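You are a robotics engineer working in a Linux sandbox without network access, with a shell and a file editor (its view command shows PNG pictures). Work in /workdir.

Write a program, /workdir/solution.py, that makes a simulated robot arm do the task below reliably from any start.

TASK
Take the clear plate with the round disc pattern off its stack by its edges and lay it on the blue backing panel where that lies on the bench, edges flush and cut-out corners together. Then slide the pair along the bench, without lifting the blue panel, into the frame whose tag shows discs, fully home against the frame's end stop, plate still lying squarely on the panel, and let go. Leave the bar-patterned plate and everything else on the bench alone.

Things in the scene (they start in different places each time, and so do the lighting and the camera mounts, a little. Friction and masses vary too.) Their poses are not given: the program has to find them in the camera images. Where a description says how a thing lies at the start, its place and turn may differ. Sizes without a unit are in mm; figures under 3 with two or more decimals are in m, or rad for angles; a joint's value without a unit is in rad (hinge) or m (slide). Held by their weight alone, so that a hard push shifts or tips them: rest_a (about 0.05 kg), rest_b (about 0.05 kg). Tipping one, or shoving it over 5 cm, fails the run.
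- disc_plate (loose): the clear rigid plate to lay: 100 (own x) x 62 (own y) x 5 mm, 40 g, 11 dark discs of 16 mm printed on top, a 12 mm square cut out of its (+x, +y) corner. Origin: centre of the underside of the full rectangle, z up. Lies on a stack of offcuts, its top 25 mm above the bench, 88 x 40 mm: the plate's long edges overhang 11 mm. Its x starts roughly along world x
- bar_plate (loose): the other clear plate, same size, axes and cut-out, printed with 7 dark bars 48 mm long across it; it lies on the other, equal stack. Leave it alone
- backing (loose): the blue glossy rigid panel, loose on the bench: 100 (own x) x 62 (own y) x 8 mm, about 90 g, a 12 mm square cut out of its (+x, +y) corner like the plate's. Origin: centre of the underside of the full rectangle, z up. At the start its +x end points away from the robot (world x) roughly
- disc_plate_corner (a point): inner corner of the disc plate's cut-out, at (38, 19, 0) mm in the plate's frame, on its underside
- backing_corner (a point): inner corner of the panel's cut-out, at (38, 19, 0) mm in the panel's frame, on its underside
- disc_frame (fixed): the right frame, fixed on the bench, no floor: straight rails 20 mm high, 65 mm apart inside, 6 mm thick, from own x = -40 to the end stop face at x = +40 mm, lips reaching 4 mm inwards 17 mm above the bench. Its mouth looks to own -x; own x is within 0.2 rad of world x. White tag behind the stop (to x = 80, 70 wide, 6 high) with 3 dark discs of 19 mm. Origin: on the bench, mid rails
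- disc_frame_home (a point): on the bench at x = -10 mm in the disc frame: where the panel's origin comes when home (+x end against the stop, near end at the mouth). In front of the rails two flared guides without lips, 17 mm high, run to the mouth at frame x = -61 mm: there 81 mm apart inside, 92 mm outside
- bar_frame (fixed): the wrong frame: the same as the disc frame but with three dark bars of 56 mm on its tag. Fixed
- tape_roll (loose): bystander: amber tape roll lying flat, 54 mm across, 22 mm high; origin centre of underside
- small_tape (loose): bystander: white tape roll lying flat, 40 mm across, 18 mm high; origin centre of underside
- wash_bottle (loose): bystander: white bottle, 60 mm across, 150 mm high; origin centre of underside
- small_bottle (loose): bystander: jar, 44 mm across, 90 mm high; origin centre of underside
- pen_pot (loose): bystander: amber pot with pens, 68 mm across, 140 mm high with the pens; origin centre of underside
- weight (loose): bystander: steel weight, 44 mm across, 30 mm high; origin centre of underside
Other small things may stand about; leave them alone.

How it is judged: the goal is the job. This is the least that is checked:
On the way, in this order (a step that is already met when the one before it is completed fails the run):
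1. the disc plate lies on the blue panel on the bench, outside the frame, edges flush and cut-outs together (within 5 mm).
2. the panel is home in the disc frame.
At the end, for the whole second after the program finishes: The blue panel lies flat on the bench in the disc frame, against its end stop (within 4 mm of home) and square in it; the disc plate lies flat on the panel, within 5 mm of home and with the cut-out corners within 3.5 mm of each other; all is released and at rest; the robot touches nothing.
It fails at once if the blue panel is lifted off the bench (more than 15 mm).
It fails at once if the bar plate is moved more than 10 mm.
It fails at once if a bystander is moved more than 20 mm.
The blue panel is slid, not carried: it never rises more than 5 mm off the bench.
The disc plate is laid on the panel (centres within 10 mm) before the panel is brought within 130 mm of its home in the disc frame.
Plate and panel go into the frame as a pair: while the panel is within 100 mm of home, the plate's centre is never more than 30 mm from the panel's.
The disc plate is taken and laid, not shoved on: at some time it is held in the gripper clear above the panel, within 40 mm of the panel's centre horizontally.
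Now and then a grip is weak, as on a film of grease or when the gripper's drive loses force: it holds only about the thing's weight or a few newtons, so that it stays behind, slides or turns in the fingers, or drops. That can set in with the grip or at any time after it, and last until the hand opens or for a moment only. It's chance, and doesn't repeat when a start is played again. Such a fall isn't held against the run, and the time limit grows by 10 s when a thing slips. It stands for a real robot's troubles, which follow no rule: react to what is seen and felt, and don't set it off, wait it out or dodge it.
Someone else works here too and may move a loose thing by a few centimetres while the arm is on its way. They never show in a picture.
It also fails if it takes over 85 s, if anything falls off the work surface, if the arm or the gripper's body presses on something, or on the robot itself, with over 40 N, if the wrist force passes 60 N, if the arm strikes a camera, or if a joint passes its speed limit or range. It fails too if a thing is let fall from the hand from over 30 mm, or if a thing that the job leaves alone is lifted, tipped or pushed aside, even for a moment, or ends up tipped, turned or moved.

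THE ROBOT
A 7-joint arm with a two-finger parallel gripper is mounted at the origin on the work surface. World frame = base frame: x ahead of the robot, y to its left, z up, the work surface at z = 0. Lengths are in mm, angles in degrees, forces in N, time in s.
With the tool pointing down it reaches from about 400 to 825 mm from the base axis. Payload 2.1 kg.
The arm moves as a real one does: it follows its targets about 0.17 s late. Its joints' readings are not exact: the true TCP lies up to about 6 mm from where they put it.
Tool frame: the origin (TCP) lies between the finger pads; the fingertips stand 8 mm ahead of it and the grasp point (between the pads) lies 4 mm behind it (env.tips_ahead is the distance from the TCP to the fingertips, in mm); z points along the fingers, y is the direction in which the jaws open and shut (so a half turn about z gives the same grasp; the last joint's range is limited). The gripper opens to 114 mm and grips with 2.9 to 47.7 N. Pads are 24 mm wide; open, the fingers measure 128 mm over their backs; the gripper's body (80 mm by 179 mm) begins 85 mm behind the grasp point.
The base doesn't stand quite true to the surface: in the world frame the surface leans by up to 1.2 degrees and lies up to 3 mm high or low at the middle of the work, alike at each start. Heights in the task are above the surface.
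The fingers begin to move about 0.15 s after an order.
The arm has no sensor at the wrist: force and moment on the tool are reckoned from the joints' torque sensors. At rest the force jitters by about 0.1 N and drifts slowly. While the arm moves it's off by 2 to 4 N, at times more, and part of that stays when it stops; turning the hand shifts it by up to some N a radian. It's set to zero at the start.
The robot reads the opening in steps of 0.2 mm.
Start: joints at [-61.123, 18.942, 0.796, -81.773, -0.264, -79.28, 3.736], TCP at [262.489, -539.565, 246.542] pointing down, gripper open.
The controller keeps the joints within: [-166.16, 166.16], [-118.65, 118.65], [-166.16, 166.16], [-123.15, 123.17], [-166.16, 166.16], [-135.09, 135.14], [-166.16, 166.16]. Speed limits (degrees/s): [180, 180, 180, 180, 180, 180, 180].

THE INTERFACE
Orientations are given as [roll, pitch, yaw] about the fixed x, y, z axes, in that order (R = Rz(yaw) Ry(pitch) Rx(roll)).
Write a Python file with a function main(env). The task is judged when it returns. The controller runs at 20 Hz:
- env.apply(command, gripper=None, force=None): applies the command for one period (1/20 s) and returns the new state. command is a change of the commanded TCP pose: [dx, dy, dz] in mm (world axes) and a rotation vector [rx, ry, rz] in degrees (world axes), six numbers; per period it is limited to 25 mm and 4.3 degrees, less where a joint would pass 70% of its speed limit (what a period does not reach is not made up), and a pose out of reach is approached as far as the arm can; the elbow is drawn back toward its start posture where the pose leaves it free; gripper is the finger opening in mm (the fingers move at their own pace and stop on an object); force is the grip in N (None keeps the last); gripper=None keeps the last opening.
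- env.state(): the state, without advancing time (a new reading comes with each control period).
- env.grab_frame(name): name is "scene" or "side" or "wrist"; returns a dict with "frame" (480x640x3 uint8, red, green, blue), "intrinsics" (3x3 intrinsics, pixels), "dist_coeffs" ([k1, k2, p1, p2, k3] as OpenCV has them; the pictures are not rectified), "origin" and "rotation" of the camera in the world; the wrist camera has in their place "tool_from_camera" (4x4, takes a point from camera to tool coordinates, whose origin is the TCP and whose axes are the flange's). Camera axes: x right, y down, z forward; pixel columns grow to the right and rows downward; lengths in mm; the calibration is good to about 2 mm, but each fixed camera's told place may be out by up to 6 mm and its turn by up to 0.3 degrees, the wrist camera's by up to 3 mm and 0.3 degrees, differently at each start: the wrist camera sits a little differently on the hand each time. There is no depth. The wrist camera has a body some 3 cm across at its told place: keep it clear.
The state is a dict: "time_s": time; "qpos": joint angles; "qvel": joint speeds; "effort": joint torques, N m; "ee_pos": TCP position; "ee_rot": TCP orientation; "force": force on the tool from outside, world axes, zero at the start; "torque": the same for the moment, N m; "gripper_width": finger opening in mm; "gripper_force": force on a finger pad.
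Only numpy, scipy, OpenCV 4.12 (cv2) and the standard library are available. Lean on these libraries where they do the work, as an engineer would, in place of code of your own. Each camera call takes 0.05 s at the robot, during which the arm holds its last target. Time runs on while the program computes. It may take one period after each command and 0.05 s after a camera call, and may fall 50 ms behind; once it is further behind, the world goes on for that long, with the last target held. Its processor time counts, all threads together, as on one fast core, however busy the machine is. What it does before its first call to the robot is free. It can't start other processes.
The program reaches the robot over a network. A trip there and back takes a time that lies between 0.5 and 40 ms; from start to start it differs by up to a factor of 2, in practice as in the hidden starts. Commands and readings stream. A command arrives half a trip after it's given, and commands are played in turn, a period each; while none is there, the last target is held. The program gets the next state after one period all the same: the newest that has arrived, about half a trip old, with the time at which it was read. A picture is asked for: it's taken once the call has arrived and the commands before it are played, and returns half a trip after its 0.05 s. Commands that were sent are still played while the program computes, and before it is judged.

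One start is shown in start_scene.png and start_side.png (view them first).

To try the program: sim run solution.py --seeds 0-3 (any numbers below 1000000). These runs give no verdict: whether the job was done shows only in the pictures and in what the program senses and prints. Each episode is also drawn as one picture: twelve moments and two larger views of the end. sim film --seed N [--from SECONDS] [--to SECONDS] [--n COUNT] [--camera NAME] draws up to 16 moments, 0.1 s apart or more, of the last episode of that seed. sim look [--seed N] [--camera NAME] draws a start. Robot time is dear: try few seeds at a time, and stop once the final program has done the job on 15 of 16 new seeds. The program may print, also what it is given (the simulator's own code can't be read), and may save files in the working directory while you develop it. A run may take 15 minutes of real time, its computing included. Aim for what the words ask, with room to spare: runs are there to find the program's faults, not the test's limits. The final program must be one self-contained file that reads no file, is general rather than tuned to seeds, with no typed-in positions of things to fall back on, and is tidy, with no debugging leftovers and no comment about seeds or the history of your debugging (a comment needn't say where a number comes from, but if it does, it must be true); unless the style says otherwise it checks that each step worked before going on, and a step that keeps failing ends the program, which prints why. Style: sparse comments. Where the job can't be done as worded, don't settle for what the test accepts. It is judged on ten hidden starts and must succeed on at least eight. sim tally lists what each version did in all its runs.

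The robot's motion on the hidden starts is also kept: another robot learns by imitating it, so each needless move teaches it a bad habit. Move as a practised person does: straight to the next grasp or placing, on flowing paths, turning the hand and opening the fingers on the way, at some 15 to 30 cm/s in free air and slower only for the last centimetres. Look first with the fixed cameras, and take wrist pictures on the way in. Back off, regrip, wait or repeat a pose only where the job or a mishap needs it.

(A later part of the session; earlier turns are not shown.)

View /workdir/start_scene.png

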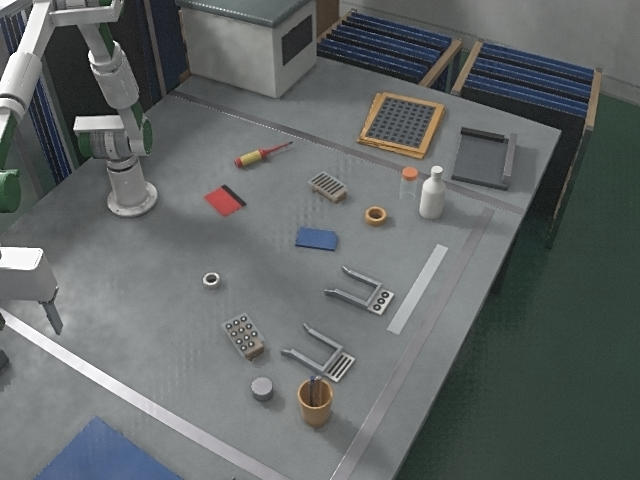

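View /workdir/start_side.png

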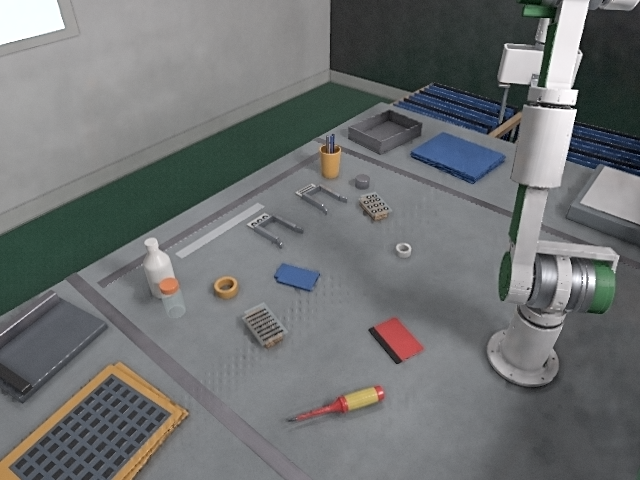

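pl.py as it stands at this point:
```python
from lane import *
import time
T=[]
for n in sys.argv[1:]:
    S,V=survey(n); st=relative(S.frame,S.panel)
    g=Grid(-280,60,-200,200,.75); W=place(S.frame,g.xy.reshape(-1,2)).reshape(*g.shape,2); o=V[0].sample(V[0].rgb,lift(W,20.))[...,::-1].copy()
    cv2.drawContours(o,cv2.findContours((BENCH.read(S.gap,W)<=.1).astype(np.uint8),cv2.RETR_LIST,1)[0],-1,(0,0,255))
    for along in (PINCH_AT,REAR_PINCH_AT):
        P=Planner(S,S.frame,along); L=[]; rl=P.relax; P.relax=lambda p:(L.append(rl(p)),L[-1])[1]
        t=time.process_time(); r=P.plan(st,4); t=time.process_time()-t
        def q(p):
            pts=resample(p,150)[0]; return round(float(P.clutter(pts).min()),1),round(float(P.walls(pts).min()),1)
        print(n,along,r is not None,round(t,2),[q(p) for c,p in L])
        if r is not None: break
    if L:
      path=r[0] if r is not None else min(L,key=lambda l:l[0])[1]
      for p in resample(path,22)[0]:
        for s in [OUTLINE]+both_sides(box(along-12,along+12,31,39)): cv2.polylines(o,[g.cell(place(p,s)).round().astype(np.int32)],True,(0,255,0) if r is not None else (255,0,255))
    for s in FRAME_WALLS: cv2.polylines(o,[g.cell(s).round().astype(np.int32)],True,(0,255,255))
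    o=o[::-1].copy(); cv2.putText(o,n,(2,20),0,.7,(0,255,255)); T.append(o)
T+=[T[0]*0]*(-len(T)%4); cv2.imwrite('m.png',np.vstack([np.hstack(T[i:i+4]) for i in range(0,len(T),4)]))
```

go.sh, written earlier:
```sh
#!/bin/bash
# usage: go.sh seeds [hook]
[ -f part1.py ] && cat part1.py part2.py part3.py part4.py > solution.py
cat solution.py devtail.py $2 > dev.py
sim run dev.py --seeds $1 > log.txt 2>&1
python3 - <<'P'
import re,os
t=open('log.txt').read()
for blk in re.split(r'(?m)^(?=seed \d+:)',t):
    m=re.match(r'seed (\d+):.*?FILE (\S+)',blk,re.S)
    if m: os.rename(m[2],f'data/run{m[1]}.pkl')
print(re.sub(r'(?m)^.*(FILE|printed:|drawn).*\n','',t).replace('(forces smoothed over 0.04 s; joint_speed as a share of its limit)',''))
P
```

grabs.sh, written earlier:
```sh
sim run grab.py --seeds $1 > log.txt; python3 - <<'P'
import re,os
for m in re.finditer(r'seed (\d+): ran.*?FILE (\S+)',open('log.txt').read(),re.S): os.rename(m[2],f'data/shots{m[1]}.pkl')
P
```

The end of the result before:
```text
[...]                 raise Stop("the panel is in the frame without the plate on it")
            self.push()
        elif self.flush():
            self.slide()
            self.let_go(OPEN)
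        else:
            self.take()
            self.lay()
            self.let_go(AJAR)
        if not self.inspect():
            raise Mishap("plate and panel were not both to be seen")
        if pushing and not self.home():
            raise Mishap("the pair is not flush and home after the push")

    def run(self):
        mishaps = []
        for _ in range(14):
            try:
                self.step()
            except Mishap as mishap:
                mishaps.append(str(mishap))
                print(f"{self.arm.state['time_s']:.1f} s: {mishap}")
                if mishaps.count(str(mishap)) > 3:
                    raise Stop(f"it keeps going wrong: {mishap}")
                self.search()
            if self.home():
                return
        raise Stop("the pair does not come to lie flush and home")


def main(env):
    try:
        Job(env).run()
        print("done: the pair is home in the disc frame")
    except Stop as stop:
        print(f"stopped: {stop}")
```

```bash
cd /workdir && cat grabs.sh; cat cs5.py | head -70; sh grabs.sh 600-601 >/dev/null 2>&1; python3 pl.py 600 601; python3 cs5.py 600
```

```text
sim run grab.py --seeds $1 > log.txt; python3 - <<'P'
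import re,os
for m in re.finditer(r'seed (\d+): ran.*?FILE (\S+)',open('log.txt').read(),re.S): os.rename(m[2],f'data/shots{m[1]}.pkl')
P
s=open('cs3.py').read(); exec(s[:s.index("for n in")])
for n in sys.argv[1:]:
    S,_=survey(n); SIDE=relative(S.frame,S.panel)[1]; W=place(S.frame,G.xy.reshape(-1,2)).reshape(*G.shape,2)
    C=clear(BENCH.read(S.low_gap,W),pair); D=BENCH.read(S.gap,W)
    print(n,'alone',best(C,CW>.7,-50),{p:best(np.minimum(C,clear(D,fing(p))),(CW>.7)&(FW[p]>1),-82-p) for p in FW},flush=True)
600 -10.0 False 0.0 []
600 -28.0 False 0.59 [(-2.6, -2.6), (-2.4, -2.9), (-8.9, -3.0)]
601 -10.0 False 0.13 [(-1.4, 5.5), (-1.4, 5.5), (2.8, 3.1), (2.8, 3.1)]
601 -28.0 True 0.41 [(10.8, 0.9), (10.8, 0.9), (-4.8, -2.8)]
600 alone -5.0 {-38: None, -32: np.float64(-5.0), -26: np.float64(-5.0), -18: np.float64(-5.0), -10: np.float64(-6.0), 0: np.float64(-5.0)}
```

View /workdir/m.png

```bash
cd /workdir && ls pics/*_600.png pics/*_601.png
```

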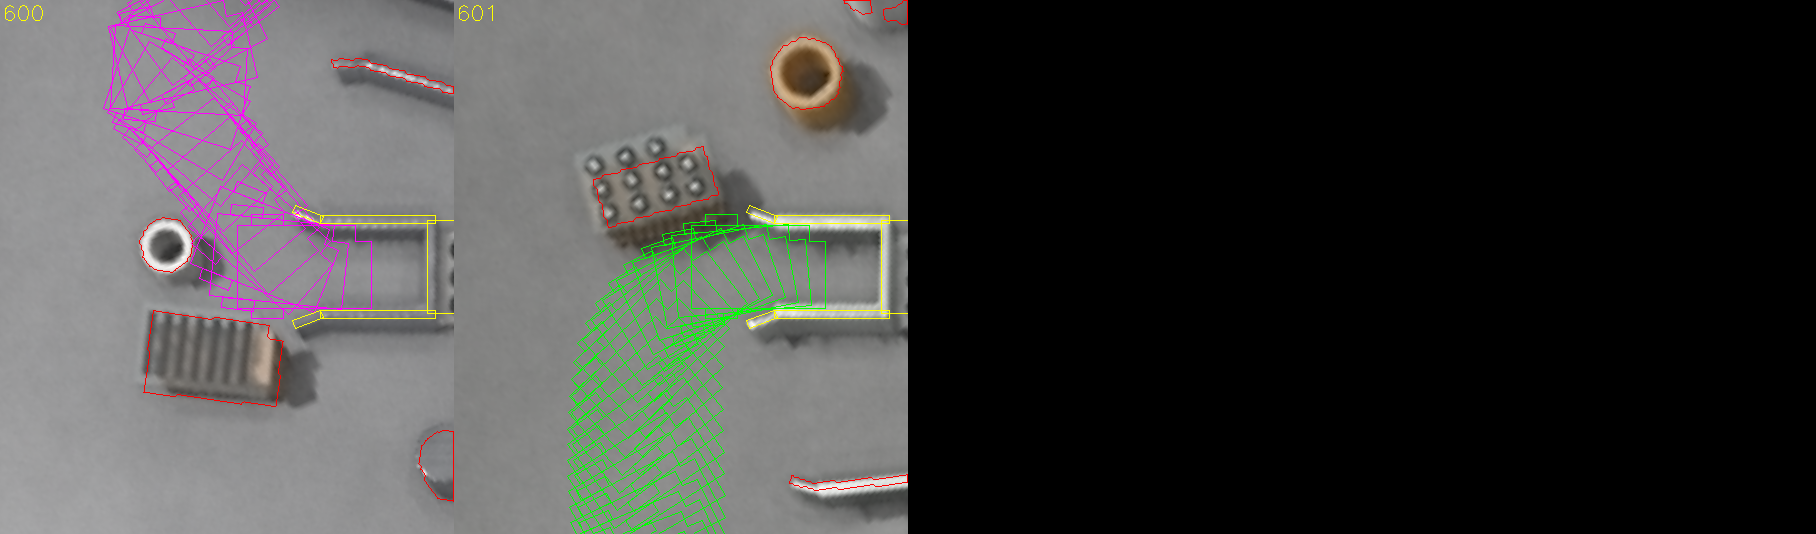

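```text
pics/film_152_600.png
pics/film_152_601.png
```

```bash
cd /workdir && for r in 604-607 608-611 612-615; do sim run solution.py --seeds $r | sed 's/(forces smoothed.*limit)//' | grep -v -e drawn -e printed; done
```

```text
seed 604: ran (16.42 s, 0.38 s of it while the program computed)
  peaks : {'wrist_N': 9.03, 'joint_speed': 0.3}; upsets: ['backing was moved 19 mm at 2.5 s']
    done: the pair is home in the disc frame
seed 605: ran (15.58 s, 0.36 s of it while the program computed)
  peaks : {'wrist_N': 8.64, 'joint_speed': 0.19}
    done: the pair is home in the disc frame
seed 606: ran (15.02 s, 0.32 s of it while the program computed)
  peaks : {'wrist_N': 7.67, 'joint_speed': 0.15}; upsets: ['backing was moved 31 mm at 1.9 s']
    done: the pair is home in the disc frame
seed 607: ran (24.01 s, 0.46 s of it while the program computed)
  peaks : {'wrist_N': 8.49, 'joint_speed': 0.27}; upsets: ['backing was moved 21 mm at 2.4 s']
    8.5 s: the plate did not come to rest on the panel
    10.1 s: the panel stays behind the plate
    12.4 s: the fingers lost their hold
    done: the pair is home in the disc frame
4 run
seed 608: ran (16.05 s, 0.38 s of it while the program computed)
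  peaks : {'wrist_N': 9.11, 'joint_speed': 0.37}; upsets: ['backing was moved 16 mm at 2.0 s']
    done: the pair is home in the disc frame
seed 609: ran (16.4 s, 1.24 s of it while the program computed)
  peaks : {'wrist_N': 9.34, 'joint_speed': 0.17}; upsets: ['backing was moved 28 mm at 3.5 s']
    done: the pair is home in the disc frame
seed 610: ran (16.07 s, 0.44 s of it while the program computed)
  peaks : {'wrist_N': 9.35, 'joint_speed': 0.34}
    done: the pair is home in the disc frame
seed 611: ran (16.27 s, 0.3 s of it while the program computed)
  peaks : {'wrist_N': 9.11, 'joint_speed': 0.25}
    done: the pair is home in the disc frame
4 run
seed 612: ran (17.12 s, 0.27 s of it while the program computed)
  peaks : {'wrist_N': 9.11, 'joint_speed': 0.31}
    3.5 s: the fingers lost their hold
    done: the pair is home in the disc frame
seed 613: ran (16.74 s, 0.28 s of it while the program computed)
  peaks : {'wrist_N': 7.55, 'joint_speed': 0.15}
    3.4 s: the fingers lost their hold
    done: the pair is home in the disc frame
seed 614: ran (14.97 s, 0.78 s of it while the program computed)
  peaks : {'wrist_N': 7.17, 'joint_speed': 0.48}
    done: the pair is home in the disc frame
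seed 615: ran (18.63 s, 1.0 s of it while the program computed)
  peaks : {'wrist_N': 7.23, 'joint_speed': 0.23}; upsets: ['backing was moved 25 mm at 2.7 s']
    done: the pair is home in the disc frame
4 run
```

```bash
cd /workdir && ls pics/*_607.png pics/*_612.png pics/*_613.png; sim tally | tail -12; sim film --seed 607 --from 5.5 --to 13 --n 16 --camera wrist
```

```text
pics/film_158_607.png
pics/film_166_612.png
pics/film_166_613.png
version 23, dev.py: 3 runs, on seeds 112,120-121; peak wrist force 9 N, highest fall 0 mm, largest shift of a thing to be left alone 0 mm
version 24, solution.py: 16 runs, on seeds 200-215; peak wrist force 19 N, highest fall 4 mm, largest shift of a thing to be left alone 0 mm
version 25, grab.py: 10 runs, on seeds 200,203,208,305,412,414,500,505,600-601; peak wrist force 0 N, highest fall 0 mm, largest shift of a thing to be left alone 0 mm
version 26, dev.py: 1 runs, on seeds 212; peak wrist force 19 N, highest fall 3 mm, largest shift of a thing to be left alone 0 mm
version 27, dev.py: 1 runs, on seeds 212; peak wrist force 8 N, highest fall 0 mm, largest shift of a thing to be left alone 0 mm
version 28, solution.py: 8 runs, on seeds 300-307; peak wrist force 9 N, highest fall 0 mm, largest shift of a thing to be left alone 0 mm
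version 29, dev.py: 1 runs, on seeds 104; peak wrist force 10 N, highest fall 0 mm, largest shift of a thing to be left alone 0 mm
version 30, solution.py: 16 runs, on seeds 400-415; peak wrist force 10 N, highest fall 0 mm, largest shift of a thing to be left alone 0 mm
version 31, dev.py: 2 runs, on seeds 305,412; peak wrist force 10 N, highest fall 0 mm, largest shift of a thing to be left alone 0 mm
version 32, dev.py: 1 runs, on seeds 412; peak wrist force 9 N, highest fall 0 mm, largest shift of a thing to be left alone 0 mm
version 33, solution.py: 8 runs, on seeds 500-507; peak wrist force 9 N, highest fall 0 mm, largest shift of a thing to be left alone 0 mm
version 34, solution.py as it stands: 17 runs, on seeds 500,600-615; peak wrist force 10 N, highest fall 0 mm, largest shift of a thing to be left alone 0 mm
picture: /workdir/pics/part_3_607.png
```

View /workdir/pics/part_3_607.png

View /workdir/pics/film_158_607.png

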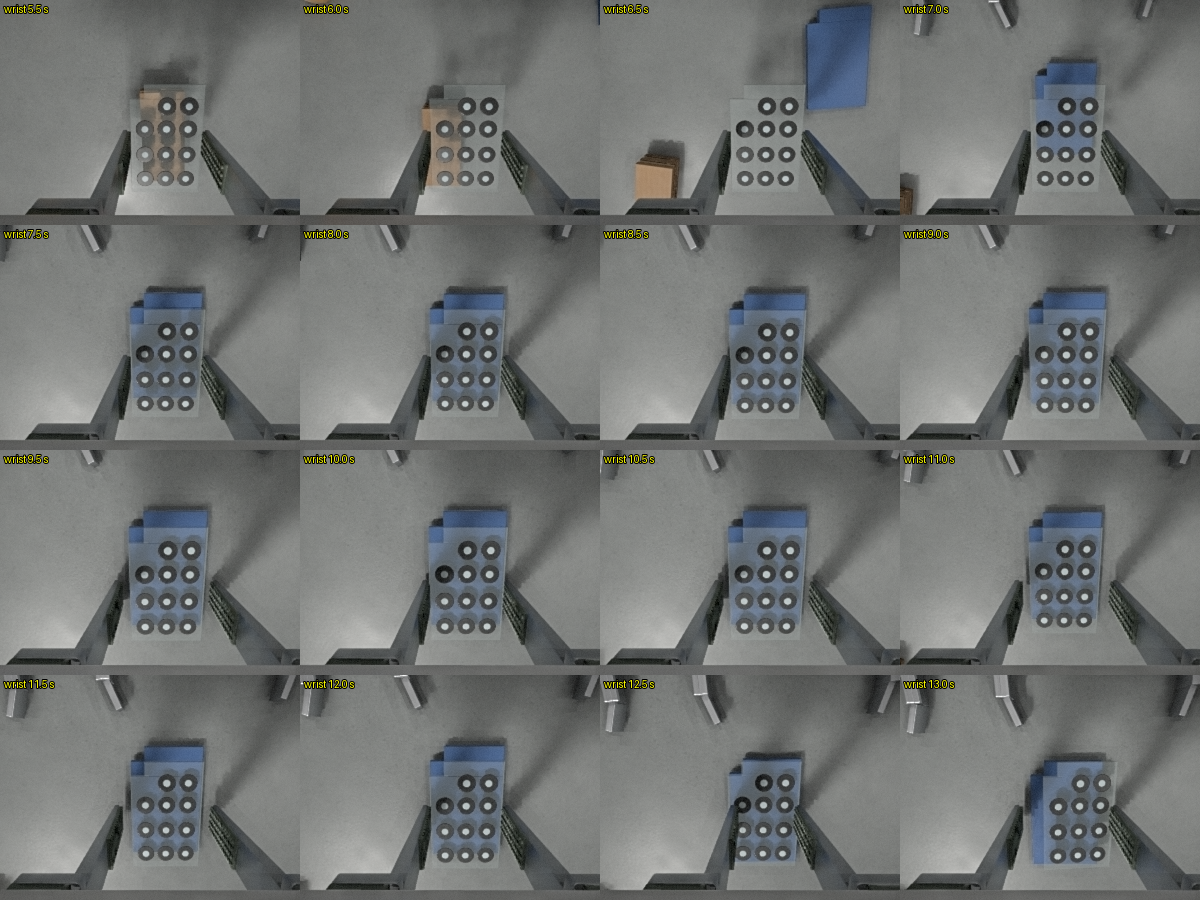

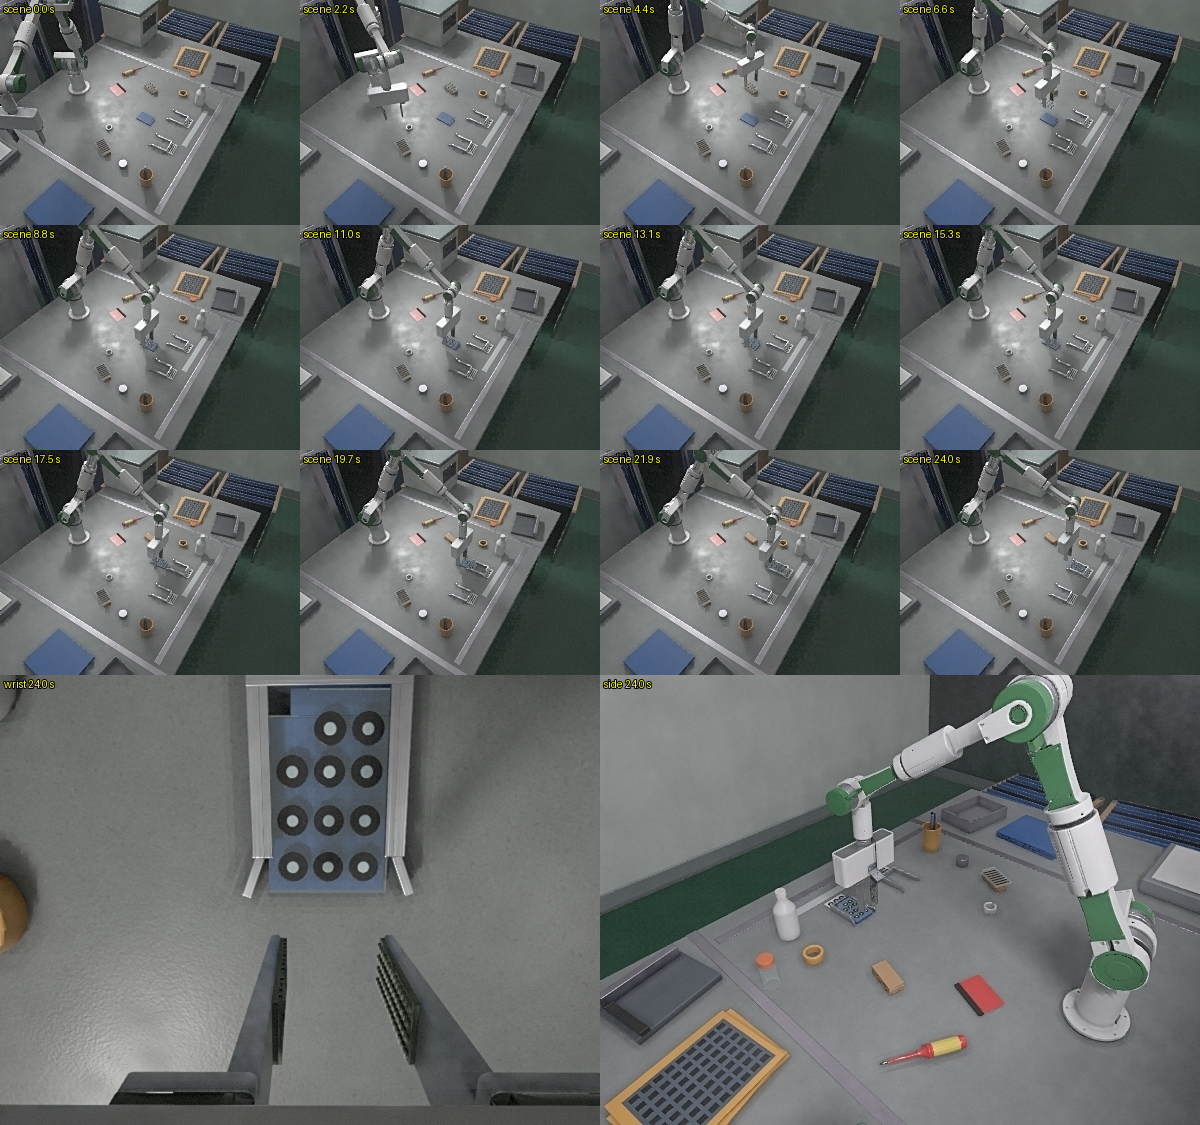

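```bash
cd /workdir && cat go.sh; cat ev.py; cat pv.py; ./go.sh 607 2>&1 | tail -8; python3 ev.py 607 4 11
```

```text
#!/bin/bash
# usage: go.sh seeds [hook]
[ -f part1.py ] && cat part1.py part2.py part3.py part4.py > solution.py
cat solution.py devtail.py $2 > dev.py
sim run dev.py --seeds $1 > log.txt 2>&1
python3 - <<'P'
import re,os
t=open('log.txt').read()
for blk in re.split(r'(?m)^(?=seed \d+:)',t):
    m=re.match(r'seed (\d+):.*?FILE (\S+)',blk,re.S)
    if m: os.rename(m[2],f'data/run{m[1]}.pkl')
print(re.sub(r'(?m)^.*(FILE|printed:|drawn).*\n','',t).replace('(forces smoothed over 0.04 s; joint_speed as a share of its limit)',''))
P
import pickle,sys,numpy as np
np.set_printoptions(precision=1,suppress=True,linewidth=200)
log,pics,ev=pickle.load(open(f'data/run{sys.argv[1]}.pkl','rb'))
if len(sys.argv)==2: print('\n'.join(ev))
else:
    for ph,c,k,s,sent in log:
        if float(sys.argv[2])<=s['time_s']<=float(sys.argv[3]): print(f"{s['time_s']:.2f} {ph:6}",c[[0,1,2,5]],'sent',sent[:3] if sent is not None else '','pos',s['ee_pos'],'F',s['force'],f"w {s['gripper_width']:.1f} g {s['gripper_force']:.1f}",k or '')
import pickle,sys,numpy as np,cv2
log,pics,ev=pickle.load(open(f'data/run{sys.argv[1]}.pkl','rb'))
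P=[p for p in pics if p[0]=='wrist' and float(sys.argv[2])<=p[3]['time_s']<=float(sys.argv[3])]
if len(P)>12: P=[P[int(i)] for i in np.linspace(0,len(P)-1,12)]
I=[]
for p in P:
    o=p[1]['frame'][...,::-1].copy(); cv2.putText(o,f"{p[3]['time_s']:.2f} {p[4]}",(5,20),0,.7,(0,255,255),2); I.append(o)
I+=[I[0]*0]*(-len(I)%3)
cv2.imwrite('m.png',np.vstack([np.hstack(I[i:i+3]) for i in range(0,len(I),3)]))
seed 607: ran (21.35 s, 0.5 s of it while the program computed)
  peaks : {'wrist_N': 9.23, 'joint_speed': 0.27}; upsets: ['backing was moved 21 mm at 2.5 s']
    9.6 s: the panel stays behind the plate
    done: the pair is home in the disc frame
    END t=19.9 panel [-9.5  1.2  0.4] plate [-9.7  0.4 -0.2] offs [array([ 2. , -7.1, -0. ]), array([ 7.7, -2.4, -0. ])] mount [-2.4 -2.1  0.3]
    tall room 283.0 feel ['sp (0, 0) ', 'sp (0, 0) ']
1 run

4.02 take   [ 0.4 -1.5 -1.  -0.5] sent [414.9 231.9  85.7] pos [412.5 225.1  88.3] F [ 2.2  2.5 -0.5] w 76.1 g 0.0 
4.07 take   [ 0.5 -1.9 -1.7 -0.6] sent [415.3 230.3  84.7] pos [412.9 228.2  87.6] F [3.7 2.2 0. ] w 76.1 g 0.0 
4.12 take   [ 0.5 -1.7 -2.4 -0.5] sent [415.8 228.4  82.9] pos [413.3 229.7  86.5] F [ 3.3  1.8 -0.2] w 76.1 g 0.0 
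4.17 take   [ 0.3 -1.  -3.  -0.3] sent [416.3 226.8  80.6] pos [414.  229.6  85.2] F [2.6 2.8 0.3] w 76.1 g 0.0 
4.28 take   [ 0.  -0.3 -9.7 -0.1] sent [416.6 225.7  77.6] pos [416.3 226.1  81. ] F [2.  2.8 1. ] w 76.1 g 0.0 
4.33 take   [-0.1  0.1 -5.4 -0. ] sent [416.6 225.5  67.8] pos [417.7 223.7  79.3] F [1.8 2.4 1.5] w 76.1 g 0.0 
4.38 take   [-0.1  0.1 -5.7 -0. ] sent [416.5 225.6  62.5] pos [418.9 222.   76.1] F [3.5 1.3 1.1] w 76.1 g 0.0 
4.43 take   [-0.   0.  -5.6 -0. ] sent [416.5 225.7  56.8] pos [418.7 223.   71.3] F [2.6 1.7 0.8] w 76.1 g 0.0 
4.48 take   [-0.   0.  -5.1 -0. ] sent [416.5 225.7  51.2] pos [418.7 224.   65.9] F [2.5 2.6 0.3] w 76.1 g 0.0 
4.60 take   [ 0.   0.1 -9.1 -0. ] sent [416.5 225.7  46.1] pos [418.5 225.5  53.6] F [1.8 2.  0.4] w 76.1 g 0.0 
4.65 take   [ 0.   0.1 -2.3 -0. ] sent [416.5 225.8  37. ] pos [417.7 225.3  49.8] F [2.3 1.8 1.4] w 76.1 g 0.0 
4.70 take   [ 0.   0.1 -1.4 -0. ] sent [416.5 225.8  34.6] pos [417.2 225.3  45.2] F [2.1 2.6 0.1] w 76.1 g 0.0 
4.75 take   [ 0.   0.  -0.7 -0. ] sent [416.5 225.9  33.2] pos [416.9 225.4  41. ] F [2.3 1.8 1.2] w 76.1 g 0.0 
4.80 take   [ 0.   0.  -0.2 -0. ] sent [416.5 225.9  32.5] pos [416.6 225.5  37.8] F [2.3 1.5 1.1] w 76.1 g 0.0 
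4.85 take   [ 0.  0. -0.  0.] sent [416.5 225.9  32.3] pos [416.6 225.6  35.6] F [2.6 2.2 1.1] w 76.1 g 0.0 
4.90 grip   [0. 0. 0. 0.] sent [416.5 225.9  32.2] pos [416.7 225.6  34.2] F [2.6 2.1 0.9] w 76.1 g 0.0 {'gripper': 48.0, 'force': 20.0}
4.95 grip   [0. 0. 0. 0.] sent [416.5 225.9  32.2] pos [416.8 225.8  33.3] F [3.1 1.4 0.7] w 76.1 g 0.0 
5.00 grip   [0. 0. 0. 0.] sent [416.5 225.9  32.2] pos [416.8 226.   32.6] F [3.4 2.3 1.1] w 76.1 g 0.0 
5.05 grip   [0. 0. 0. 0.] sent [416.5 225.9  32.2] pos [416.1 225.6  32.1] F [3.1 2.2 0.7] w 74.5 g 0.0 
5.10 grip   [0. 0. 0. 0.] sent [416.5 225.9  32.2] pos [415.5 225.2  31.6] F [3.9 1.8 1.2] w 69.6 g 0.0 
5.15 grip   [0. 0. 0. 0.] sent [416.5 225.9  32.2] pos [415.  225.   31.3] F [3.2 1.9 1. ] w 63.4 g 0.0 
5.20 grip   [0. 0. 0. 0.] sent [416.5 225.9  32.2] pos [415.1 225.   31.2] F [3.5 1.7 0.6] w 61.4 g 20.0 
5.25 lay    [0.  0.  0.2 0. ] sent [416.5 225.9  32.2] pos [415.2 225.1  31.3] F [3.5 1.3 0.5] w 61.4 g 20.0 
5.30 lay    [0.  0.  1.1 0. ] sent [416.5 225.9  32.4] pos [415.5 225.3  31.5] F [3.8 1.4 0.5] w 61.4 g 20.0 
5.35 lay    [0.  0.  2.6 0. ] sent [416.5 225.9  33.5] pos [415.8 225.5  31.8] F [3.2 1.6 0. ] w 61.4 g 20.0 
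5.40 lay    [0.  0.  4.1 0. ] sent [416.5 225.9  36.1] pos [416.1 225.7  32.4] F [3.4 1.5 0.3] w 61.4 g 20.0 
5.45 lay    [0.  0.  5.2 0. ] sent [416.5 225.9  40.2] pos [415.9 225.6  33.1] F [ 3.6  1.6 -0.3] w 61.4 g 20.0 
5.50 lay    [ 0.  -0.   5.3  0. ] sent [416.5 225.9  45.4] pos [415.4 225.5  34.8] F [ 2.5  1.4 -0.9] w 61.4 g 20.0 
5.55 lay    [ 0.1 -0.1  4.6  0. ] sent [416.5 225.9  50.8] pos [415.4 225.5  38.1] F [ 2.9  0.9 -1.4] w 61.4 g 20.0 
5.60 lay    [ 0.3 -0.7  3.1  0. ] sent [416.6 225.8  55.3] pos [415.7 225.9  42.4] F [ 3.5  1.7 -1.3] w 61.4 g 20.0 
5.65 lay    [ 0.8 -1.6  1.5  0.1] sent [416.9 225.1  58.4] pos [416.  226.3  47.1] F [ 2.2  1.4 -1.3] w 61.4 g 20.0 
5.70 lay    [ 1.4 -2.9  0.4  0.2] sent [417.7 223.5  60. ] pos [416.2 226.8  51.4] F [ 3.1  2.2 -0.7] w 61.4 g 20.0 
5.75 lay    [ 2.1 -4.4  0.   0.3] sent [419.  220.6  60.3] pos [416.3 227.4  54.7] F [ 2.3  2.9 -1.3] w 61.4 g 20.0 
5.80 lay    [ 2.8 -6.   0.   0.4] sent [421.1 216.3  60.3] pos [416.3 227.2  57. ] F [ 1.7  3.7 -0.9] w 61.4 g 20.0 
5.85 lay    [ 3.5 -7.5  0.   0.5] sent [423.9 210.3  60.3] pos [418.  223.9  58.4] F [ 2.6  2.3 -1.7] w 61.4 g 20.0 
5.90 lay    [ 4.2 -9.   0.   0.6] sent [427.4 202.7  60.3] pos [419.8 219.6  59.2] F [ 2.8  2.4 -0.2] w 61.4 g 20.0 
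5.95 lay    [  4.7 -10.1   0.    0.7] sent [431.6 193.8  60.3] pos [422.3 214.3  59.6] F [ 2.2  3.7 -0.7] w 61.4 g 20.0 
6.00 lay    [  5.1 -10.9   0.    0.8] sent [436.4 183.7  60.3] pos [425.5 207.6  60.1] F [ 2.5  3.7 -0.8] w 61.4 g 20.0 
6.05 lay    [  5.3 -11.3   0.    0.8] sent [441.5 172.7  60.3] pos [429.5 199.7  60.7] F [ 2.4  1.8 -1.4] w 61.4 g 20.0 
6.10 lay    [  5.3 -11.3   0.    0.8] sent [446.8 161.5  60.3] pos [434.2 190.6  61.5] F [2.  3.9 0.1] w 61.4 g 20.0 
6.15 lay    [  5.3 -11.3   0.    0.8] sent [452.1 150.2  60.3] pos [439.2 180.7  61.9] F [ 0.8  2.5 -0.9] w 61.4 g 20.0 
6.20 lay    [  5.3 -11.3   0.    0.8] sent [457.4 138.8  60.3] pos [444.3 170.1  62.1] F [ 3.7  3.3 -1. ] w 61.4 g 20.0 
6.25 lay    [  5.3 -11.3   0.    0.8] sent [462.7 127.5  60.3] pos [449.6 159.2  62.2] F [ 2.   3.3 -0.7] w 61.4 g 20.0 
6.30 lay    [  5.3 -11.3   0.    0.8] sent [468.  116.2  60.3] pos [454.9 148.1  62.3] F [ 2.5  3.5 -0. ] w 61.4 g 20.0 
6.35 lay    [  5.3 -11.3   0.    0.8] sent [473.3 104.9  60.3] pos [460.3 136.9  62.3] F [2.7 4.  0.4] w 61.4 g 20.0 
6.40 lay    [  5.3 -11.3   0.    0.8] sent [478.6  93.6  60.3] pos [465.7 125.7  62.3] F [ 3.   3.6 -1.2] w 61.4 g 20.0 
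6.45 lay    [  5.3 -11.3   0.    0.8] sent [483.9  82.3  60.3] pos [471.  114.4  62.3] F [2.  4.1 0.1] w 61.4 g 20.0 
6.50 lay    [  5.3 -11.3   0.    0.8] sent [489.3  70.9  60.3] pos [476.4 103.2  62.3] F [ 2.4  5.2 -1. ] w 61.4 g 20.0 
6.55 lay    [  5.2 -11.1   0.    0.8] sent [494.6  59.6  60.3] pos [481.8  91.9  62.3] F [ 3.5  4.1 -0.1] w 61.4 g 20.0 
6.67 lay    [ 11.  -21.3  -0.3   1.4] sent [499.7  48.6  60.3] pos [493.8  65.5  62.4] F [ 3.8  4.3 -0.5] w 61.4 g 20.0 
6.72 lay    [ 5.  -7.5 -0.5  0.3] sent [510.8  27.3  60. ] pos [496.5  54.7  62.6] F [ 2.6  3.5 -0.4] w 61.4 g 20.0 
6.77 lay    [ 4.  -5.1 -0.8  0.1] sent [515.8  19.8  59.5] pos [499.9  45.8  62.2] F [ 0.9  2.8 -0.6] w 61.4 g 20.0 
6.82 lay    [ 2.9 -3.7 -1.3  0.1] sent [519.8  14.7  58.7] pos [506.2  38.   61.9] F [ 3.4  4.4 -0.2] w 61.4 g 20.0 
6.87 lay    [ 1.7 -2.6 -1.9  0.1] sent [522.7  11.   57.4] pos [513.2  29.9  61.4] F [ 2.8  4.2 -0.2] w 61.4 g 20.0 
6.97 lay    [ 0.9 -1.6 -6.4  0.1] sent [524.4   8.4  55.5] pos [520.5  15.1  59.5] F [ 3.1  3.  -0.7] w 61.4 g 20.0 
7.03 lay    [-0.2  0.8 -3.6  0. ] sent [525.3   6.8  49.1] pos [522.   11.3  58.1] F [ 2.2  3.3 -0.8] w 61.4 g 20.0 
7.08 lay    [-0.3  0.9 -4.  -0. ] sent [525.1   7.6  45.5] pos [523.5   9.3  55.3] F [ 3.3  3.1 -0.8] w 61.4 g 20.0 
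7.12 lay    [-0.2  0.6 -4.4 -0. ] sent [524.8   8.6  41.6] pos [524.2   9.2  51.9] F [3.6 3.9 0.4] w 61.4 g 20.0 
7.17 lay    [-0.1  0.2 -4.6 -0. ] sent [524.6   9.2  37.2] pos [525.   10.8  48.6] F [ 1.7  4.5 -0. ] w 61.4 g 20.0 
7.29 lay    [ 0.3 -0.4 -8.6 -0. ] sent [524.5   9.4  32.5] pos [527.2  12.4  39.8] F [2.8 3.4 0.1] w 61.4 g 20.0 
7.34 lay    [ 0.4 -0.5 -2.2 -0. ] sent [524.8   9.   23.9] pos [526.1  11.3  36.4] F [2.8 2.8 0.5] w 61.4 g 20.0 
7.39 lay    [ 0.3 -0.5 -1.3 -0. ] sent [525.2   8.5  21.8] pos [525.6  10.4  32.2] F [ 2.8  3.5 -0.8] w 61.4 g 20.0 
7.44 lay    [ 0.2 -0.2 -0.5 -0. ] sent [525.6   8.   20.5] pos [525.4   9.6  28.2] F [3.4 3.9 0.1] w 61.4 g 20.0 
7.49 lay    [ 0.  -0.  -0.1 -0. ] sent [525.7   7.8  20. ] pos [525.3   8.8  25.1] F [ 3.   3.9 -0.2] w 61.4 g 20.0 
7.54 lay    [ 0. -0. -0. -0.] sent [525.8   7.8  19.9] pos [525.5   8.   23. ] F [ 3.8  3.6 -0.2] w 61.4 g 20.0 
7.59 feel   [ 0.   0.  -0.3 -0. ] sent [525.8   7.8  19.9] pos [526.    7.1  21.7] F [3.2 4.  0.6] w 61.4 g 20.0 
7.64 feel   [ 0.   0.  -0.5 -0. ] sent [525.8   7.8  19.6] pos [526.6   6.2  20.9] F [3.1 3.3 0.4] w 61.4 g 20.0 
7.69 feel   [ 0.   0.  -0.5 -0. ] sent [525.8   7.8  19. ] pos [526.6   6.4  20.4] F [3.1 3.2 0.3] w 61.4 g 20.0 
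7.74 feel   [ 0.   0.  -0.5 -0. ] sent [525.8   7.8  18.5] pos [526.5   6.8  19.9] F [3.2 2.9 0.5] w 61.4 g 20.0 
7.79 feel   [ 0.   0.  -0.5 -0. ] sent [525.8   7.8  18. ] pos [526.4   7.   19.4] F [3.3 2.4 0.3] w 61.4 g 20.0 
7.84 feel   [ 0.   0.  -0.5 -0. ] sent [525.8   7.8  17.4] pos [526.3   7.2  18.9] F [3.5 2.9 0.8] w 61.4 g 20.0 
7.89 feel   [ 0.   0.  -0.5 -0. ] sent [525.8   7.8  16.9] pos [526.2   7.4  18.4] F [3.7 2.6 0.6] w 61.4 g 20.0 
7.94 feel   [ 0.   0.  -0.5 -0. ] sent [525.8   7.8  16.4] pos [526.1   7.6  17.8] F [3.6 2.6 0.5] w 61.4 g 20.0 
7.99 feel   [ 0.   0.  -0.5 -0. ] sent [525.8   7.8  15.9] pos [526.    7.7  17.3] F [ 4.   2.8 -0. ] w 61.4 g 20.0 
8.04 feel   [ 0.   0.  -0.5 -0. ] sent [525.8   7.8  15.3] pos [526.    7.7  16.7] F [ 4.2  3.1 -0.6] w 61.4 g 20.0 
8.09 feel   [ 0.   0.  -0.5 -0. ] sent [525.8   7.8  14.8] pos [525.9   7.8  16.2] F [ 3.7  3.3 -0.5] w 61.4 g 20.0 
8.14 feel   [ 0.   0.  -0.5 -0. ] sent [525.8   7.8  14.3] pos [525.9   7.8  15.6] F [ 3.8  3.1 -0.2] w 61.4 g 20.0 
8.19 feel   [ 0.   0.  -0.5 -0. ] sent [525.8   7.8  13.8] pos [525.9   7.8  15.4] F [3.6 3.  3.9] w 61.4 g 20.0 
8.24        [ 0.   0.   2.2 -0. ] sent [525.8   7.8  13.2] pos [525.9   7.8  15.3] F [3.8 3.2 6.5] w 61.4 g 20.0 {'gripper': 70.0, 'force': None}
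8.36 pinch  [ 0.  0.  0. -0.] sent [525.8   7.8  15.4] pos [525.9   7.8  15.3] F [3.9 3.3 6.3] w 61.4 g 20.0 
8.41 pinch  [ 0.  0.  0. -0.] sent [525.8   7.8  15.4] pos [526.    8.1  14.8] F [4.1 3.1 0.2] w 64.5 g 0.0 
8.46 pinch  [-0.  0. -0. -0.] sent [525.8   7.8  15.4] pos [525.9   8.1  14.9] F [3.8 3.  0.8] w 67.9 g 0.0 
8.51 pinch  [-0.3  0.  -0.3 -0. ] sent [525.7   7.8  15.4] pos [525.4   8.   14.8] F [3.4 3.4 0.6] w 69.4 g 0.0 
8.56 pinch  [-0.7  0.1 -0.6 -0. ] sent [525.5   7.8  15.1] pos [525.4   7.9  14.8] F [3.6 3.2 1.1] w 69.8 g 0.0 
8.61 pinch  [-1.   0.2 -1.  -0. ] sent [524.8   7.9  14.5] pos [525.3   7.9  14.9] F [3.6 3.5 1. ] w 70.0 g 0.0 
8.66 pinch  [-1.3  0.2 -1.2 -0. ] sent [523.8   8.   13.5] pos [525.3   7.8  14.9] F [3.4 3.2 0.8] w 70.0 g 0.0 
8.71 pinch  [-1.3  0.2 -1.2 -0. ] sent [522.5   8.2  12.3] pos [525.    7.7  14.5] F [3.9 3.  0.6] w 70.0 g 0.0 
8.76 pinch  [-1.1  0.2 -1.  -0. ] sent [521.2   8.4  11.1] pos [524.1   7.8  13.7] F [3.5 3.5 0.8] w 70.0 g 0.0 
8.81 pinch  [-0.7  0.1 -0.7 -0. ] sent [520.1   8.6  10.1] pos [523.    8.   12.7] F [ 3.2  3.2 -0.1] w 70.0 g 0.0 
8.86 pinch  [-0.3  0.  -0.3 -0. ] sent [519.3   8.7   9.4] pos [521.8   8.3  11.6] F [ 3.3  2.2 -0.5] w 70.0 g 0.0 
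8.91 pinch  [-0.1  0.  -0.1 -0. ] sent [519.    8.7   9.1] pos [520.8   8.4  10.7] F [ 3.   1.9 -0.5] w 70.0 g 0.0 
8.96 pinch  [-0.  0. -0. -0.] sent [518.9   8.8   9. ] pos [520.    8.6  10. ] F [ 3.   2.1 -0.4] w 70.0 g 0.0 
9.01 grip   [0. 0. 0. 0.] sent [518.9   8.8   9. ] pos [519.6   8.6   9.6] F [ 3.1  1.9 -0. ] w 70.0 g 0.0 {'gripper': 48.0, 'force': 12.0}
9.06 grip   [0. 0. 0. 0.] sent [518.9   8.8   9. ] pos [519.3   8.7   9.4] F [3.6 2.  0.1] w 70.0 g 0.0 
9.11 grip   [0. 0. 0. 0.] sent [518.9   8.8   9. ] pos [519.2   8.7   9.3] F [3.7 2.2 0.3] w 70.0 g 0.0 
9.16 grip   [0. 0. 0. 0.] sent [518.9   8.8   9. ] pos [519.1   8.7   9.3] F [ 3.8  2.1 -0.1] w 68.5 g 0.0 
9.21 grip   [0. 0. 0. 0.] sent [518.9   8.8   9. ] pos [519.1   8.8   9.3] F [4.  1.8 0.1] w 63.6 g 0.0 
9.26 grip   [0. 0. 0. 0.] sent [518.9   8.8   9. ] pos [519.1   8.7   9.3] F [3.7 2.2 0.5] w 61.8 g 12.0 
9.31 drag   [0.3 0.7 0.  0. ] sent [518.9   8.8   9. ] pos [519.1   8.7   9.3] F [3.6 2.2 1. ] w 61.8 g 12.0 
9.36 drag   [ 0.3  0.9 -0.   0.1] sent [519.2   9.5   9. ] pos [519.1   8.7   9.3] F [3.8 2.  1.5] w 61.8 g 12.0 
9.41 drag   [ 0.7  1.8 -0.   0.1] sent [519.6  10.4   9. ] pos [519.    8.7   9.2] F [3.7 1.6 2.7] w 61.8 g 12.0 
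9.46 drag   [1.  2.7 0.  0.2] sent [520.2  12.2   9. ] pos [519.1   8.7   9.2] F [3.3 1.2 4.2] w 61.8 g 12.0 
9.51 drag   [1.3 3.5 0.1 0.2] sent [521.2  14.9   9. ] pos [519.1   8.8   9.3] F [2.9 0.9 5.7] w 61.8 g 12.0 
9.56 drag   [1.6 4.2 0.1 0.3] sent [522.5  18.4   9.1] pos [519.2   9.4   9.3] F [3.  1.4 5.4] w 61.8 g 12.0 
9.68 search [0. 0. 0. 0.] sent [524.1  22.7   9.2] pos [520.4  14.    9.4] F [2.7 0.9 6. ] w 61.8 g 12.0 {'gripper': 76.0, 'force': None}
9.72 search [0. 0. 0. 0.] sent [524.1  22.7   9.2] pos [521.3  17.    9.3] F [2.8 0.9 5.6] w 61.8 g 12.0 
9.78 search [0. 0. 0. 0.] sent [524.1  22.7   9.2] pos [521.8  18.8   9.2] F [3.  1.8 5.1] w 61.8 g 12.0 
9.82 search [0. 0. 0. 0.] sent [524.1  22.7   9.2] pos [522.2  19.8   8.7] F [ 2.8  2.6 -0.1] w 63.4 g 0.0 
9.88 search [0. 0. 0. 0.] sent [524.1  22.7   9.2] pos [522.3  20.8   8.2] F [3.9 2.8 0.7] w 68.3 g 0.0 
9.93 search [0. 0. 0. 0.] sent [524.1  22.7   9.2] pos [521.9  21.5   7.9] F [3.6 3.4 1. ] w 73.2 g 0.0 
9.97 search [0. 0. 0. 0.] sent [524.1  22.7   9.2] pos [522.   22.    7.9] F [3.7 3.8 1. ] w 75.1 g 0.0 
10.09 take   [0.  0.  0.2 0. ] sent [524.1  22.7   9.2] pos [522.9  22.7   8.3] F [2.7 2.8 0.1] w 75.9 g 0.0 {'gripper': 76.0, 'force': None}
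10.14 take   [0.  0.  1.1 0. ] sent [524.1  22.7   9.3] pos [523.2  22.9   8.5] F [ 3.2  2.9 -0.2] w 75.9 g 0.0 
10.19 take   [0.  0.  2.4 0. ] sent [524.1  22.7  10.4] pos [523.4  23.1   8.7] F [ 3.5  3.4 -0.3] w 75.9 g 0.0 
10.24 take   [0.  0.  3.5 0. ] sent [524.1  22.7  12.8] pos [523.4  23.3   8.9] F [ 3.4  3.5 -0. ] w 76.1 g 0.0 
10.29 take   [0.  0.  3.7 0. ] sent [524.1  22.7  16.3] pos [523.1  23.5   9.3] F [ 3.2  3.2 -0.4] w 76.1 g 0.0 
10.34 take   [ 0.1 -0.1  3.  -0. ] sent [524.1  22.7  20. ] pos [522.7  23.4  10.7] F [ 3.6  3.2 -0.8] w 76.1 g 0.0 
10.39 take   [ 0.8 -0.5  1.7 -0.1] sent [524.2  22.6  23. ] pos [522.9  23.3  13.4] F [ 4.   3.8 -1.6] w 76.1 g 0.0 
10.44 take   [ 1.7 -1.   0.5 -0.2] sent [525.   22.1  24.7] pos [523.4  23.1  16.6] F [ 3.1  2.9 -1.5] w 76.1 g 0.0 
10.49 take   [ 1.9 -1.1  0.  -0.2] sent [526.7  21.1  25.2] pos [524.2  22.8  19.4] F [ 2.8  3.3 -0.6] w 76.1 g 0.0 
10.61 take   [ 1.5 -0.9 -0.1 -0.2] sent [528.6  20.   25.2] pos [526.9  22.   23.3] F [ 2.3  3.6 -0.8] w 76.1 g 0.0 
10.66 take   [ 0.   0.  -0.3  0. ] sent [530.1  19.2  25.2] pos [527.6  21.7  24.2] F [ 1.9  3.3 -0.7] w 76.1 g 0.0 
10.71 take   [ 0.   0.  -0.9  0. ] sent [530.1  19.2  24.8] pos [528.7  21.3  25. ] F [ 3.1  2.6 -0.2] w 76.1 g 0.0 
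10.76 take   [ 0.   0.  -1.4  0. ] sent [530.1  19.2  24. ] pos [529.6  20.9  25.6] F [3.4 2.9 0.4] w 76.1 g 0.0 
10.81 take   [ 0.   0.  -1.9  0. ] sent [530.1  19.2  22.5] pos [530.1  20.5  25.9] F [3.5 2.7 0.2] w 76.1 g 0.0 
10.93 take   [-0.1  0.  -4.2  0. ] sent [530.1  19.2  20.6] pos [530.6  20.   24.1] F [ 2.8  3.3 -0.8] w 76.1 g 0.0 
10.97 take   [-0.1  0.  -1.1  0. ] sent [530.1  19.2  16.4] pos [531.   19.9  23. ] F [2.9 3.4 0.1] w 76.1 g 0.0
```

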